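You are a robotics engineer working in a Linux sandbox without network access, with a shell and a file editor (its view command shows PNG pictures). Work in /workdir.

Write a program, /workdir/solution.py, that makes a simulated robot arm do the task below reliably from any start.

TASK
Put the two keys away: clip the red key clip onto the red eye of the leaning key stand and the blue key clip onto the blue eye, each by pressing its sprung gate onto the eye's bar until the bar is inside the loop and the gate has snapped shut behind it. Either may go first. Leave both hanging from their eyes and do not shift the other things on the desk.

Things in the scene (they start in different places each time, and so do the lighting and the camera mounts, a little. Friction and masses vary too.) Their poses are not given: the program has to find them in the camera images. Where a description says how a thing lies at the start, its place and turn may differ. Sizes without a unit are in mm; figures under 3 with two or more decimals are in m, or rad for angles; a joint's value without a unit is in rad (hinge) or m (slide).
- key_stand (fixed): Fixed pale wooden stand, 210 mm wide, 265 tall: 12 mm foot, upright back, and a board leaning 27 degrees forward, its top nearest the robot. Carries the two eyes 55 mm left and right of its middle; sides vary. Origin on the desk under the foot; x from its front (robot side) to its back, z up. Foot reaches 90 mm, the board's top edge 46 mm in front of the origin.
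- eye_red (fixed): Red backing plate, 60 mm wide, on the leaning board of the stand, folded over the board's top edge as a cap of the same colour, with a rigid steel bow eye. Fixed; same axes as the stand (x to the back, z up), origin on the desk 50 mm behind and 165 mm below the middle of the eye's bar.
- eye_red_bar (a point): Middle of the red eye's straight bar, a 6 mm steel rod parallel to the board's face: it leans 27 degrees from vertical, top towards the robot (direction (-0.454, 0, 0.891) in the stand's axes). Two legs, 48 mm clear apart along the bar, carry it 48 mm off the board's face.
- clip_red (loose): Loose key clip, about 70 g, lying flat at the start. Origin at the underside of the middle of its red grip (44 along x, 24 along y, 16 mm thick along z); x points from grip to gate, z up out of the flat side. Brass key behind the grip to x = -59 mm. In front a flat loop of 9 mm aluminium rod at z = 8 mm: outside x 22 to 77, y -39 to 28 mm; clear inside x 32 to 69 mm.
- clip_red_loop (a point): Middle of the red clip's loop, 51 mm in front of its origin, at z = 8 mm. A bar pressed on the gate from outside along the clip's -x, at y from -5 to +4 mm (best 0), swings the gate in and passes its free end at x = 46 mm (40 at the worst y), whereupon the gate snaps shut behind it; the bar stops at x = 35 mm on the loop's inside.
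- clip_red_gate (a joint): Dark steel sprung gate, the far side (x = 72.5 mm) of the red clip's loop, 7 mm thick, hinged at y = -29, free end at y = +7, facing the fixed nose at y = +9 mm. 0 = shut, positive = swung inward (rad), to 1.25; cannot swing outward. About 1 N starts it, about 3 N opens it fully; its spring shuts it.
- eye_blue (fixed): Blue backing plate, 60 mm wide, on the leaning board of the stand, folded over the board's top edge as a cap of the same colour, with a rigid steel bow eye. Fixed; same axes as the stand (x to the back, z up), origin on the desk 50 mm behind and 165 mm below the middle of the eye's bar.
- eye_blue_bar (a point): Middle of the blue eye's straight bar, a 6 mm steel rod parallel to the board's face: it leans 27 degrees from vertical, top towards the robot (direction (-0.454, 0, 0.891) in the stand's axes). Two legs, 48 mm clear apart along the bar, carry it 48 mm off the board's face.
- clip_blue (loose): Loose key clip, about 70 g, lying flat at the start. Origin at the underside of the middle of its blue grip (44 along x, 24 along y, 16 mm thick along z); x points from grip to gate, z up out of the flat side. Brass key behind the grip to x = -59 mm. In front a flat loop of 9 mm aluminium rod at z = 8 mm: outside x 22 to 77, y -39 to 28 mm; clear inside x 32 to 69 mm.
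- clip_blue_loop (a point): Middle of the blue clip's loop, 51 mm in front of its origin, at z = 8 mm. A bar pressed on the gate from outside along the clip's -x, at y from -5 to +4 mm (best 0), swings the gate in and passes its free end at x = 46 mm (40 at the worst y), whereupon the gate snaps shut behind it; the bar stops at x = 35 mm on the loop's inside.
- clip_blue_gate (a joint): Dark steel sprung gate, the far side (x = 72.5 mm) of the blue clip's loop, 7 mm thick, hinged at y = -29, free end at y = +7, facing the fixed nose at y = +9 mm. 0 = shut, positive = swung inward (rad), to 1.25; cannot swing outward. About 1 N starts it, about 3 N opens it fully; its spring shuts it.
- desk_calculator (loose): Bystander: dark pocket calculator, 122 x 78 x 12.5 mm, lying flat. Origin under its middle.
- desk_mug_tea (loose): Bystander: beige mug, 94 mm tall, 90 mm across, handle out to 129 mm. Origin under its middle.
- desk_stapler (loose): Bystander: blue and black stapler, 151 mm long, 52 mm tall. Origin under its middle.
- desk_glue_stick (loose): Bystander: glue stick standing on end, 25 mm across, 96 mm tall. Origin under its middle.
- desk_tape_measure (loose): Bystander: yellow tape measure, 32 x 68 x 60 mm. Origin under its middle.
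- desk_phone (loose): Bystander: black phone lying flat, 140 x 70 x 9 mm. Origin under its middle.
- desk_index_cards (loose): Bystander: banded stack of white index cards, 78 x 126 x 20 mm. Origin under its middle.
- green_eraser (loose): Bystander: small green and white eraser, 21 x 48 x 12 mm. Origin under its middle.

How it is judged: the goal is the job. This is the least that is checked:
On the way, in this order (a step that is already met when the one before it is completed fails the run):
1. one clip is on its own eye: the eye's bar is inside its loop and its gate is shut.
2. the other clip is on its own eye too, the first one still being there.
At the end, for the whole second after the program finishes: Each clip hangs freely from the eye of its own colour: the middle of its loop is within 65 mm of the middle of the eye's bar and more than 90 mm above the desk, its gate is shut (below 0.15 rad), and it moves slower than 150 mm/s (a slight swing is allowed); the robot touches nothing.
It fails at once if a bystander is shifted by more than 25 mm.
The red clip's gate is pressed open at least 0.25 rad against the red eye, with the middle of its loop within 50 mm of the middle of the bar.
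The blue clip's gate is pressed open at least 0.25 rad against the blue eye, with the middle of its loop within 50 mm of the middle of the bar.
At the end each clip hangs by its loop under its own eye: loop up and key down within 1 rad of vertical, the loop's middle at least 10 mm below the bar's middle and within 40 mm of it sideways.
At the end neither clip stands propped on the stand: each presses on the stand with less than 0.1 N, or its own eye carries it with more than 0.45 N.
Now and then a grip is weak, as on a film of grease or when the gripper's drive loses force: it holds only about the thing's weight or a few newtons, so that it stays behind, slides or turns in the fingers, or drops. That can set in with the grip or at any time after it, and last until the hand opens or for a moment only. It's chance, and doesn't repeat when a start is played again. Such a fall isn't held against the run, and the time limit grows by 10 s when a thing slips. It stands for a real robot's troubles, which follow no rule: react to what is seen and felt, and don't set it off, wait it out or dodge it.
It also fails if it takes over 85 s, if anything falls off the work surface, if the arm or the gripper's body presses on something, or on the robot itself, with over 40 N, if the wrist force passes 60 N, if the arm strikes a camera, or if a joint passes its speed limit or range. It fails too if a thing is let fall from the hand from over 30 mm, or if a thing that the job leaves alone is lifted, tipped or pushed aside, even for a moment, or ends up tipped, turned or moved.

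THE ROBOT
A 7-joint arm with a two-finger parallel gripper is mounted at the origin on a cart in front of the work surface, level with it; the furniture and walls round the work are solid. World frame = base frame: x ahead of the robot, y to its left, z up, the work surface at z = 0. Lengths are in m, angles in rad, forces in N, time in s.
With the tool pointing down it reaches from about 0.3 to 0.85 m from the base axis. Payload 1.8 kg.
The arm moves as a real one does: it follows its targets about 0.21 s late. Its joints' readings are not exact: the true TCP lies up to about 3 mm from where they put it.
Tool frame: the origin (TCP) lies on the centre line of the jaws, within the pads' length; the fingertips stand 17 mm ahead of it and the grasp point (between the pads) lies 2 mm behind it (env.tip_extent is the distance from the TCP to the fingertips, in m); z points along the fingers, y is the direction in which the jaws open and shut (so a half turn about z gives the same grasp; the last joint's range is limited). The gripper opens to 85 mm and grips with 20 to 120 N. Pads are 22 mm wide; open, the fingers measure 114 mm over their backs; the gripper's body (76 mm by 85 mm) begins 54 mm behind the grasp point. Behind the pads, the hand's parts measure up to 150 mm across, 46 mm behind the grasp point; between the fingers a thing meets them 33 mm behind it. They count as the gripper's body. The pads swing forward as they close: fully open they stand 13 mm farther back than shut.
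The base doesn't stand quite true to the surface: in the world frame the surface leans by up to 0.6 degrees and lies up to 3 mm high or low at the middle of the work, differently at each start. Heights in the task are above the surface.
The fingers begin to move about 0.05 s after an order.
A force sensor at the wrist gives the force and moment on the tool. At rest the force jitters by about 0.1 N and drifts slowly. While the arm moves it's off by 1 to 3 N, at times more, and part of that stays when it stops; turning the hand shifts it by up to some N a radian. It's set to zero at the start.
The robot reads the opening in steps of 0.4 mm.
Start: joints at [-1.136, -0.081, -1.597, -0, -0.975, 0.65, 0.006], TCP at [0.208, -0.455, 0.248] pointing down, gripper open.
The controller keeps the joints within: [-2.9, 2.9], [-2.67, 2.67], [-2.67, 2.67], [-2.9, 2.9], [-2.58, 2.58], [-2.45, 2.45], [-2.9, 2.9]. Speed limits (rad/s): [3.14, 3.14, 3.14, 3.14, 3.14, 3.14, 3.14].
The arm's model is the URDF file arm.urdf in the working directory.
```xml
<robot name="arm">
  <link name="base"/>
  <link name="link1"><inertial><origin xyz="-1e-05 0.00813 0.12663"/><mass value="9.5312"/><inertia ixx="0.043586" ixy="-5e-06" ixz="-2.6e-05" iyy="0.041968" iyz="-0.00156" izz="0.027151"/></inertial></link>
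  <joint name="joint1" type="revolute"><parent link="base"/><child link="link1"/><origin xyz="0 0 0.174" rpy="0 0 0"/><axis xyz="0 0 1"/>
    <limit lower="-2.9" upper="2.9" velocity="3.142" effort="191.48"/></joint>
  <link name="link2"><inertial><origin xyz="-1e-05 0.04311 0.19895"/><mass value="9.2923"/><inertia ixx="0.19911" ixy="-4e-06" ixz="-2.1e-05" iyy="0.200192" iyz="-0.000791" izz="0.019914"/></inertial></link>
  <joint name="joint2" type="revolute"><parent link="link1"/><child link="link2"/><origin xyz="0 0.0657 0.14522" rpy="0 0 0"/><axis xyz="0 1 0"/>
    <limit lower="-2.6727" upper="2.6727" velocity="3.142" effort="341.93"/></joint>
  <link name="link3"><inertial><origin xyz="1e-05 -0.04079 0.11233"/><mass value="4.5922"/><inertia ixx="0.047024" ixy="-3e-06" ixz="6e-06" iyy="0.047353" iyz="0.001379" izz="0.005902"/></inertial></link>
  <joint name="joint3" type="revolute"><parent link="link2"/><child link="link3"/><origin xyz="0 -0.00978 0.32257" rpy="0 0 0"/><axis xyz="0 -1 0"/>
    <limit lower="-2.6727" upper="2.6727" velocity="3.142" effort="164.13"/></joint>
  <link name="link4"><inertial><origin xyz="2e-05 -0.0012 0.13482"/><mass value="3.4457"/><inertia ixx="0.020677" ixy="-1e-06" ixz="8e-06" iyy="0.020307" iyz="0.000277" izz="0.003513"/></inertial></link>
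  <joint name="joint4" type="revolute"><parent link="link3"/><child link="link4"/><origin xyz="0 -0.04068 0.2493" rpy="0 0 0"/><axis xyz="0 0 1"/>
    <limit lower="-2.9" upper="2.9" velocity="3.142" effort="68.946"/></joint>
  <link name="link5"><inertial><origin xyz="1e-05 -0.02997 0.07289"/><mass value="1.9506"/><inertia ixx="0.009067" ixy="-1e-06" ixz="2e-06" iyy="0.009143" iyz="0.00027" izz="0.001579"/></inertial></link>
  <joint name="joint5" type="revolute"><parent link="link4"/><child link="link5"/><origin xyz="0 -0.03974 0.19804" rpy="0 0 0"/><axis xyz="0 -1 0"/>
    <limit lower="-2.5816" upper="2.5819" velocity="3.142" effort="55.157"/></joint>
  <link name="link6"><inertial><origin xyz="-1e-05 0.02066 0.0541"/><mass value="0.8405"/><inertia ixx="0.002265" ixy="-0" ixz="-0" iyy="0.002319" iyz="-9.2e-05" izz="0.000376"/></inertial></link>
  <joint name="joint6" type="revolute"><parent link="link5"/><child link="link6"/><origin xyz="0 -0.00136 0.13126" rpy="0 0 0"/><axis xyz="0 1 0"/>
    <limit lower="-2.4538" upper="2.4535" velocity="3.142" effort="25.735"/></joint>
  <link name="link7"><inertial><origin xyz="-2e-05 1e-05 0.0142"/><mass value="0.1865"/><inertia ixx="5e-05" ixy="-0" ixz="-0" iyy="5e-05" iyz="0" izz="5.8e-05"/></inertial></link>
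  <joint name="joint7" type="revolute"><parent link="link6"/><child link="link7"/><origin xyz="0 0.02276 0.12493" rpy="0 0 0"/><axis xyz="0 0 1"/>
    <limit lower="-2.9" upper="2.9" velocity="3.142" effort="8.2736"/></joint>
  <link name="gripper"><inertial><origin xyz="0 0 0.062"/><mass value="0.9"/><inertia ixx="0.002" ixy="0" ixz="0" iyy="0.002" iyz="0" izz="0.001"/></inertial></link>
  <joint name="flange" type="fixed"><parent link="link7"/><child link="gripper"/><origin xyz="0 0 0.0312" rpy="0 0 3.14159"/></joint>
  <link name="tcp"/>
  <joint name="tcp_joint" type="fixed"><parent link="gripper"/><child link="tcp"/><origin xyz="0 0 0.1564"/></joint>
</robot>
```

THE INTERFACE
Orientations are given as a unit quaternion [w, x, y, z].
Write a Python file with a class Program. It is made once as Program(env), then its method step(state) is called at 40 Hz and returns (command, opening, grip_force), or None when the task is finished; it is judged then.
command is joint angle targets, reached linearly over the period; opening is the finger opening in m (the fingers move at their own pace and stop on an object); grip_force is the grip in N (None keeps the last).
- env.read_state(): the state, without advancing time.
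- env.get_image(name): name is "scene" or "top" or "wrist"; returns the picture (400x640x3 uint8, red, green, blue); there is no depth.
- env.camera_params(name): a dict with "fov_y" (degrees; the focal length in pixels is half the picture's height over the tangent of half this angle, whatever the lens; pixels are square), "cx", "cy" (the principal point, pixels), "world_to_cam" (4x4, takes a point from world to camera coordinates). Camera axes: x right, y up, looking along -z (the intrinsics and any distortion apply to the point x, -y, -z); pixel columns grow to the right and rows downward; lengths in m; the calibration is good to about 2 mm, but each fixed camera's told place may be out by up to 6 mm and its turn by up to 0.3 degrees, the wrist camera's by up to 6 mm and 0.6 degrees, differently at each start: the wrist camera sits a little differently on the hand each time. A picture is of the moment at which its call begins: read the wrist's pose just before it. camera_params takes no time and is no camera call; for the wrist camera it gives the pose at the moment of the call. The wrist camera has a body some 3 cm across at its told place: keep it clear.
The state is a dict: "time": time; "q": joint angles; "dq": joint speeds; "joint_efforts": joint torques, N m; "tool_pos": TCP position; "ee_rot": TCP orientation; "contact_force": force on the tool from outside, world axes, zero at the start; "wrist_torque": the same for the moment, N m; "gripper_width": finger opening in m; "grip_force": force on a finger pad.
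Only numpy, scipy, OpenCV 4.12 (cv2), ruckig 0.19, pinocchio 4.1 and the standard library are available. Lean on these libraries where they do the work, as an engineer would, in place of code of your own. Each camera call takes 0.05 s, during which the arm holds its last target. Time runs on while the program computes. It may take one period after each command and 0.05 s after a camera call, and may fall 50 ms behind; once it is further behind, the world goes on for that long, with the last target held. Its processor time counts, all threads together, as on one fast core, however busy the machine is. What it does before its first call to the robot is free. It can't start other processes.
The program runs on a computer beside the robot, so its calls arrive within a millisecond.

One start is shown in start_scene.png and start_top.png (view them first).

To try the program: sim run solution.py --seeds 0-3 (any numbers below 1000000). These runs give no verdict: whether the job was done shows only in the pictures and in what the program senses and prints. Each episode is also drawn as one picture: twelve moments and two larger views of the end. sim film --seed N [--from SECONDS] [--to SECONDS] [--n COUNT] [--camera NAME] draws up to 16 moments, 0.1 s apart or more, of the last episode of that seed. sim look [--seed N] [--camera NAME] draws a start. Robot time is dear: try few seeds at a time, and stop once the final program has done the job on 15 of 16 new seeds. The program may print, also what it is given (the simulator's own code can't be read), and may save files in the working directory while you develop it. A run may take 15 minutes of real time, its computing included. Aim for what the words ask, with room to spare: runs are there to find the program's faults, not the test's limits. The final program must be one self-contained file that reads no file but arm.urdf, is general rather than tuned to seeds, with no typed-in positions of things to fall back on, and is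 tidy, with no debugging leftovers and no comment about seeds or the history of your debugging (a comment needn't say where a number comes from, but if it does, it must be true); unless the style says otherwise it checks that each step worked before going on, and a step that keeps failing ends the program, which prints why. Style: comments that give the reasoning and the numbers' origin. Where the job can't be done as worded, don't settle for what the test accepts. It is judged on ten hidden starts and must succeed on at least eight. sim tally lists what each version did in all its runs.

View /workdir/start_scene.png

View /workdir/start_top.png

```bash
cd /workdir; ls -la; sim --help; sim run --help; sim look --help; sim film --help; nproc; python3 -V
```

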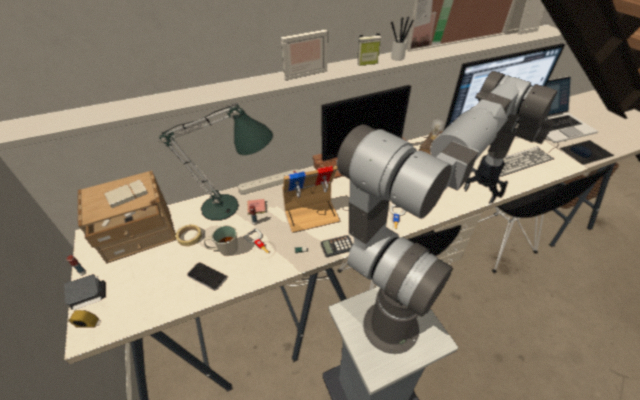

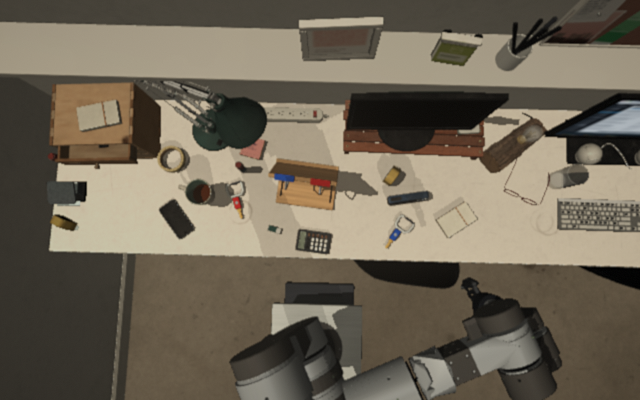

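```text
total 704
drwxr-xr-x  3 agent agent   4096 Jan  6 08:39 .
drwxr-xr-x 23 root  root    4096 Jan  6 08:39 ..
-rw-r--r--  1 agent agent   3495 Jan  1  1970 arm.urdf
drwxr-xr-x  2 agent agent   4096 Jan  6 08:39 pics
-rw-r--r--  1 agent agent 405270 Jan  1  1970 start_scene.png
-rw-r--r--  1 agent agent 297417 Jan  1  1970 start_top.png
usage: sim [-h] {run,look,film,tally} ...

positional arguments:
  {run,look,film,tally}

options:
  -h, --help            show this help message and exit
usage: sim run [-h] [--seeds SEEDS] [--film] program

positional arguments:
  program

options:
  -h, --help     show this help message and exit
  --seeds SEEDS
  --film
usage: sim look [-h] [--seed SEED] [--camera CAMERA]

options:
  -h, --help       show this help message and exit
  --seed SEED
  --camera CAMERA
usage: sim film [-h] [--seed SEED] [--from START] [--to STOP] [--n N]
                [--camera CAMERA]

options:
  -h, --help       show this help message and exit
  --seed SEED
  --from START
  --to STOP
  --n N
  --camera CAMERA
4
Python 3.13.15
```

```bash
cd /workdir; for s in 1 2 3 4 5 6; do sim look --seed $s --camera top; done; sim look --seed 1 --camera wrist; sim look --seed 1; ls pics; cat arm.urdf | head -5; python3 -c "import cv2,pinocchio,ruckig,scipy,numpy;print(numpy.__version__, scipy.__version__)"; pip list 2>/dev/null
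```

```text
picture: /workdir/pics/look_1.png
picture: /workdir/pics/look_2.png
picture: /workdir/pics/look_3.png
picture: /workdir/pics/look_4.png
picture: /workdir/pics/look_5.png
picture: /workdir/pics/look_6.png
picture: /workdir/pics/look_7.png
picture: /workdir/pics/look_8.png
look_1.png
look_2.png
look_3.png
look_4.png
look_5.png
look_6.png
look_7.png
look_8.png
<robot name="arm">
  <link name="base"/>
  <link name="link1"><inertial><origin xyz="-1e-05 0.00813 0.12663"/><mass value="9.5312"/><inertia ixx="0.043586" ixy="-5e-06" ixz="-2.6e-05" iyy="0.041968" iyz="-0.00156" izz="0.027151"/></inertial></link>
  <joint name="joint1" type="revolute"><parent link="base"/><child link="link1"/><origin xyz="0 0 0.174" rpy="0 0 0"/><axis xyz="0 0 1"/>
    <limit lower="-2.9" upper="2.9" velocity="3.142" effort="191.48"/></joint>
2.3.5 1.16.1
```

```bash
cd /workdir; python3 -c "
import cv2,numpy as np
I=[cv2.imread(f'pics/look_{i}.png') for i in range(1,9)]
print([i.shape for i in I])
cv2.imwrite('m.png',np.vstack([np.hstack(I[i:i+2]) for i in (0,2,4,6)]))"
```

View /workdir/m.png

```text
[(400, 640, 3), (400, 640, 3), (400, 640, 3), (400, 640, 3), (400, 640, 3), (400, 640, 3), (400, 640, 3), (400, 640, 3)]
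```

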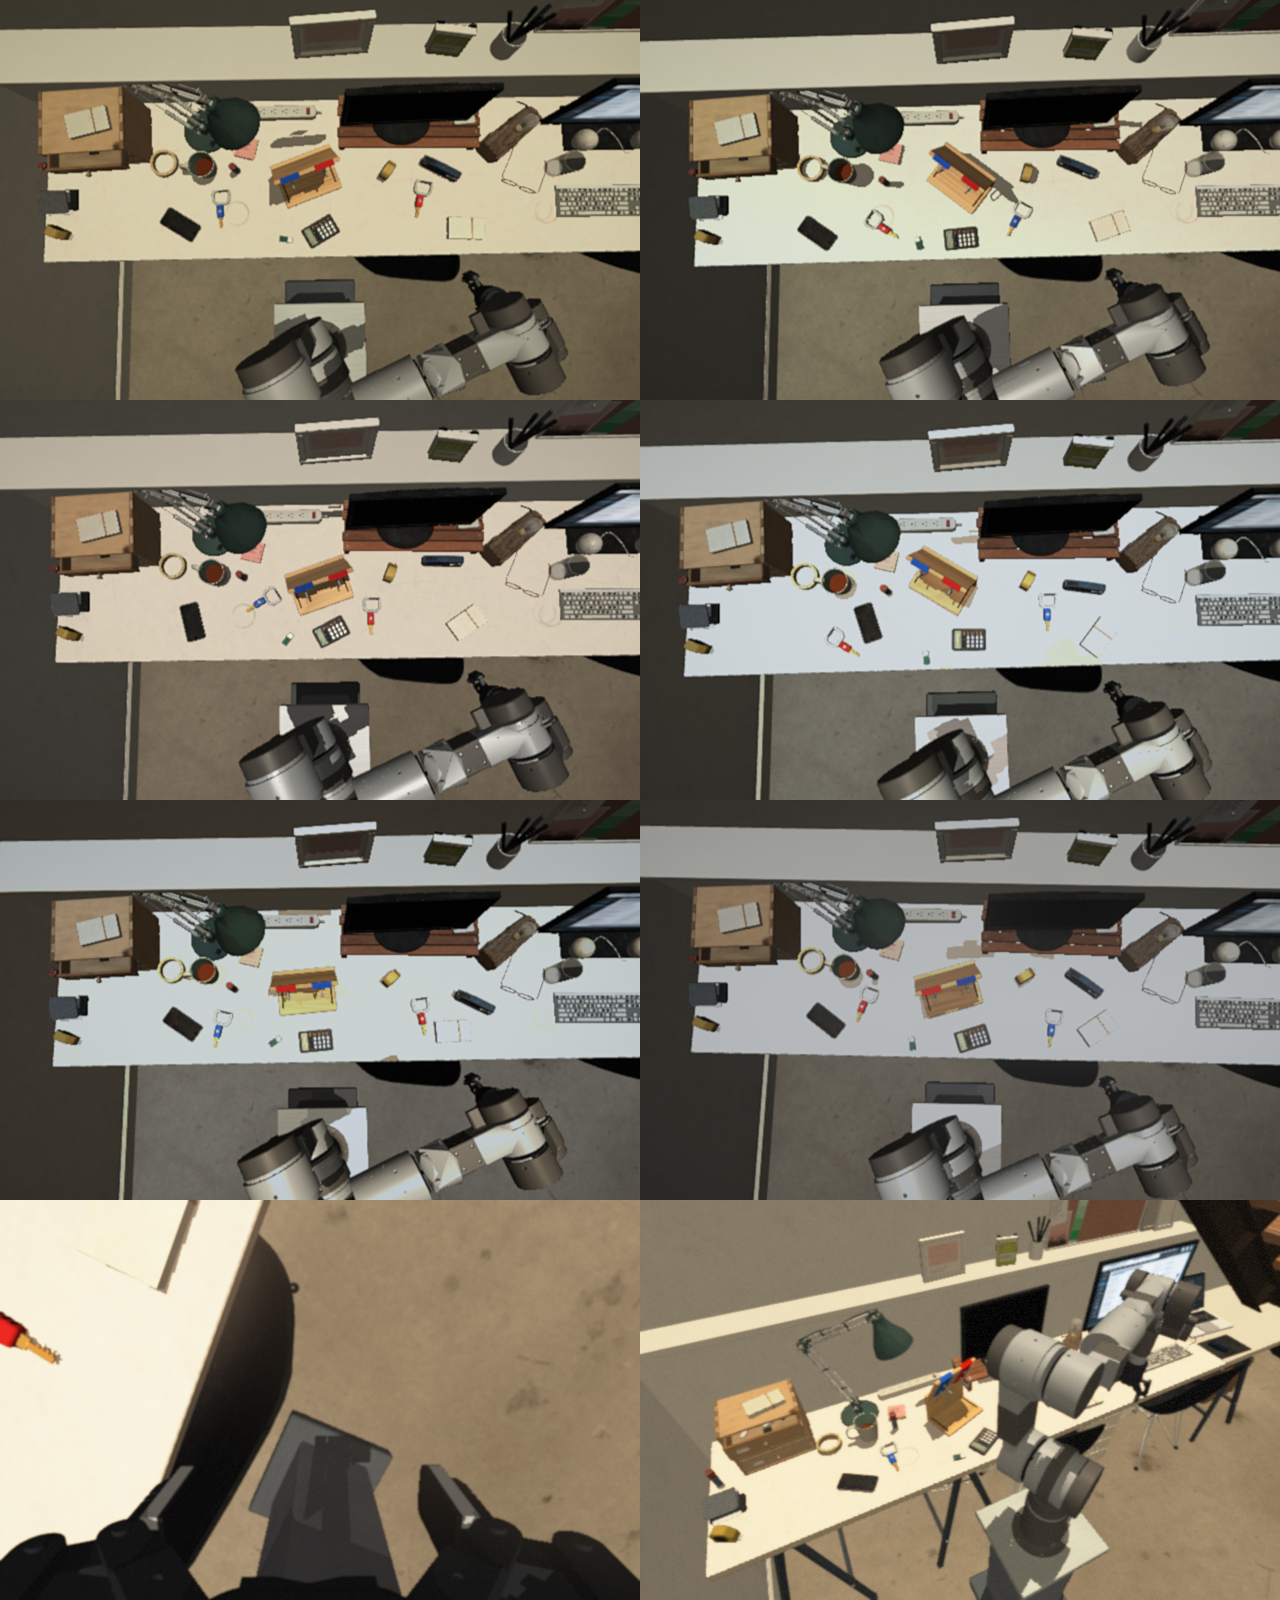

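```bash
cd /workdir; mkdir -p dev d; cat > dev/p0.py <<'E'
import numpy as np, pickle
np.set_printoptions(precision=4,suppress=True,linewidth=150)
class Program:
    def __init__(s,env):
        s.env=env
        print([a for a in dir(env) if not a.startswith('_')], env.tip_extent)
        st=env.read_state(); print(st)
        D={'st':st}
        for n in ['top','scene','wrist']:
            p=env.camera_params(n); print(n,p); D[n]=(p,env.get_image(n))
        pickle.dump(D,open('d/p0.pkl','wb'))
    def step(s,st): return None
E
sim run dev/p0.py --seeds 1; ls d pics
```

```text
seed 1: ran (1.45 s)
  peaks (forces smoothed over 0.04 s; joint_speed as a share of its limit): {'wrist_N': 0.92, 'joint_speed': 0.01}
  printed:
    ['PlanningError', 'camera_params', 'get_image', 'read_state', 'tip_extent'] 0.017
    {'time': 0.0, 'q': array([-1.1359, -0.0758, -1.609 ,  0.0013, -0.9773,  0.6505,  0.0062]), 'dq': array([-0.0033,  0.0199, -0.0289,  0.0065, -0.0108,  0.0095,  0.0008]), 'joint_efforts': array([  0.187 , -33.6   ,  37.0379,  -1.603 ,   2.2418,   0.028 ,   0.0506]), 'tool_pos': array([ 0.2058, -0.4491,  0.2392]), 'ee_rot': array([-0.0057,  0.8413, -0.5405, -0.0079]), 'contact_force': array([0., 0., 0.]), 'wrist_torque': array([ 0.0041, -0.0094,  0.0028]), 'grip_force': 0.0, 'gripper_width': 0.085409}
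    top {'fov_y': 53.54137787970653, 'cx': 324.65308906009983, 'cy': 203.78142896860894, 'world_to_cam': array([[-0.0192, -0.9998,  0.0055, -0.0099],
           [ 0.996 , -0.0186,  0.0875, -0.4945],
           [-0.0874,  0.0072,  0.9961, -1.3827],
           [ 0.    ,  0.    ,  0.    ,  1.    ]])}
    scene {'fov_y': 59.55749333496729, 'cx': 328.94048803024594, 'cy': 202.37778977883727, 'world_to_cam': array([[-0.4425, -0.8968, -0.0008,  0.2335],
           [ 0.6295, -0.3112,  0.7119, -0.4127],
           [-0.6387,  0.3146,  0.7022, -1.1361],
           [ 0.    ,  0.    ,  0.    ,  1.    ]])}
    wrist {'fov_y': 58.10712999423679, 'cx': 315.08654735910886, 'cy': 200.10965551072405, 'world_to_cam': array([[-0.9096, -0.4155, -0.0017,  0.0036],
           [ 0.3976, -0.8692, -0.2939, -0.436 ],
           [ 0.1206, -0.268 ,  0.9558, -0.5133],
           [ 0.    ,  0.    ,  0.    ,  1.    ]])}
1 run
d:
p0.pkl

pics:
look_1.png
look_2.png
look_3.png
look_4.png
look_5.png
look_6.png
look_7.png
look_8.png
```

```bash
cd /workdir; cat > dev/a0.py <<'E'
import numpy as np, pickle, pinocchio as pin, cv2
from scipy.spatial.transform import Rotation as R
np.set_printoptions(precision=4,suppress=True,linewidth=150)
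D=pickle.load(open('d/p0.pkl','rb')); st=D['st']
T=np.eye(4); T[:3,:3]=R.from_quat(st['ee_rot'],scalar_first=True).as_matrix(); T[:3,3]=st['tool_pos']
print(T)
m=pin.buildModelFromUrdf('arm.urdf'); d=m.createData(); pin.framesForwardKinematics(m,d,st['q']); print(d.oMf[m.getFrameId('tcp')].homogeneous)
print(np.linalg.inv(T)@np.linalg.inv(D['wrist'][0]['world_to_cam']))
for n in ['top','scene']: print(np.linalg.inv(D[n][0]['world_to_cam']))
p,I=D['top']
f=200/np.tan(np.radians(p['fov_y'])/2)
def proj(P):
    c=P@p['world_to_cam'][:3,:3].T+p['world_to_cam'][:3,3]
    return np.stack([p['cx']+f*c[...,0]/-c[...,2],p['cy']+f*c[...,1]/c[...,2]],-1)
xs=np.arange(0.95,0.2,-.001); ys=np.arange(0.7,-0.7,-.001)
P=np.stack(np.broadcast_arrays(xs[:,None],ys[None],0.),-1); uv=proj(P).astype('f4')
O=cv2.remap(I,uv[...,0],uv[...,1],cv2.INTER_CUBIC)
for k in range(50,750,100): O[k,::3]=(0,255,0)
O[::3,::100]=(0,255,0)
cv2.imwrite('m.png',O[...,::-1])
E
python3 dev/a0.py
```

View /workdir/m.png

```text
[[ 0.4157 -0.9095 -0.007   0.2058]
 [-0.9093 -0.4157  0.0181 -0.4491]
 [-0.0194 -0.0011 -0.9998  0.2392]
 [ 0.      0.      0.      1.    ]]
[[ 0.4157 -0.9095 -0.007   0.2058]
 [-0.9093 -0.4157  0.0181 -0.4491]
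 [-0.0194 -0.0011 -0.9998  0.2392]
 [ 0.      0.      0.      1.    ]]
[[-0.0003  0.9614  0.2753  0.0712]
 [ 1.      0.0001  0.0007 -0.0025]
 [ 0.0006  0.2753 -0.9614 -0.1247]
 [ 0.      0.      0.      1.    ]]
[[-0.0192  0.996  -0.0874  0.3714]
 [-0.9998 -0.0186  0.0072 -0.0093]
 [ 0.0055  0.0875  0.9961  1.4207]
 [ 0.      0.      0.      1.    ]]
[[-0.4425  0.6295 -0.6387 -0.3625]
 [-0.8968 -0.3112  0.3146  0.4383]
 [-0.0008  0.7119  0.7022  1.0918]
 [ 0.      0.      0.      1.    ]]
```

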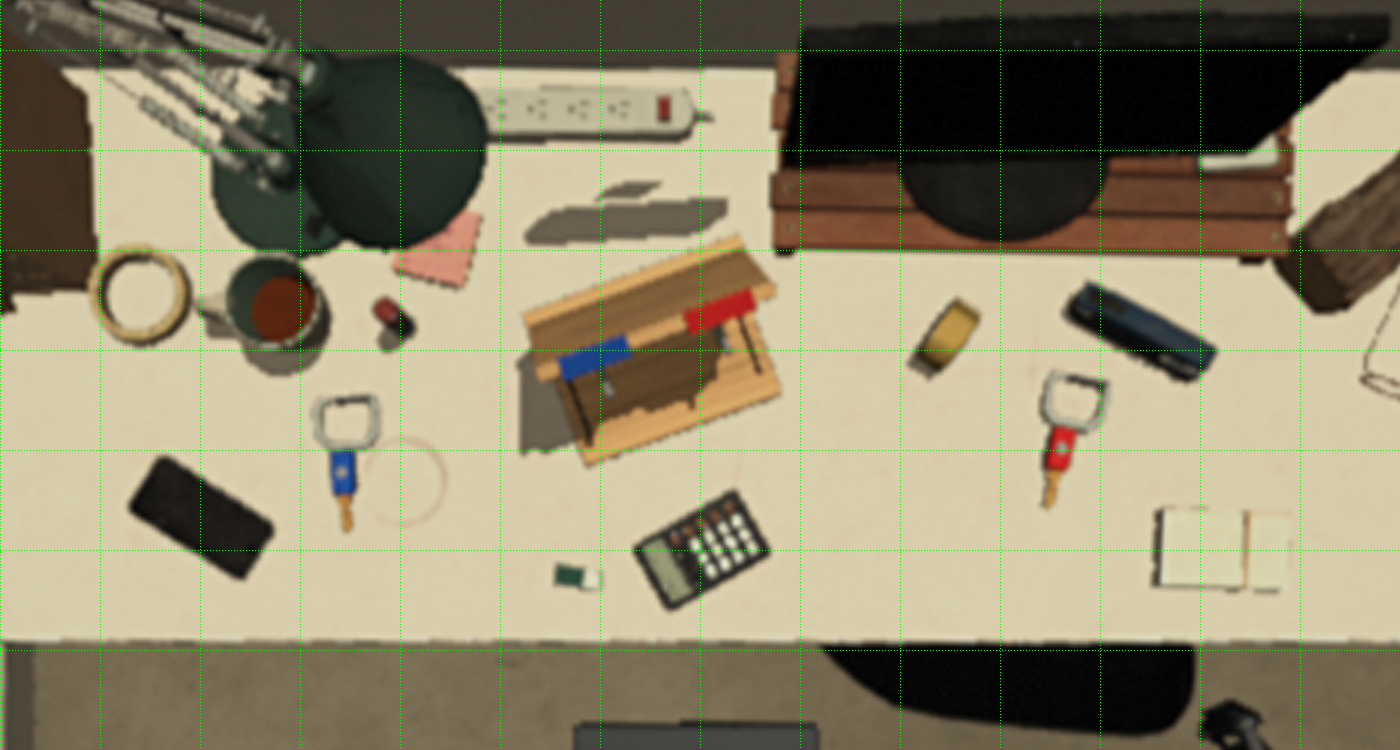

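```bash
cd /workdir; mkdir -p looks; for s in $(seq 10 39); do f=$(sim look --seed $s --camera top | awk '{print $2}'); mv $f looks/top_$s.png; done; python3 -c "
import cv2,numpy as np
I=[cv2.imread(f'looks/top_{i}.png')[110:280,140:500] for i in range(10,40)]
cv2.imwrite('m.png',np.vstack([np.hstack(I[i:i+5]) for i in range(0,30,5)]))
a=cv2.imread('start_scene.png')[60:360,150:560]; cv2.imwrite('m2.png',cv2.resize(a,None,fx=3.5,fy=3.5,interpolation=cv2.INTER_CUBIC))"
```

View /workdir/m.png

View /workdir/m2.png

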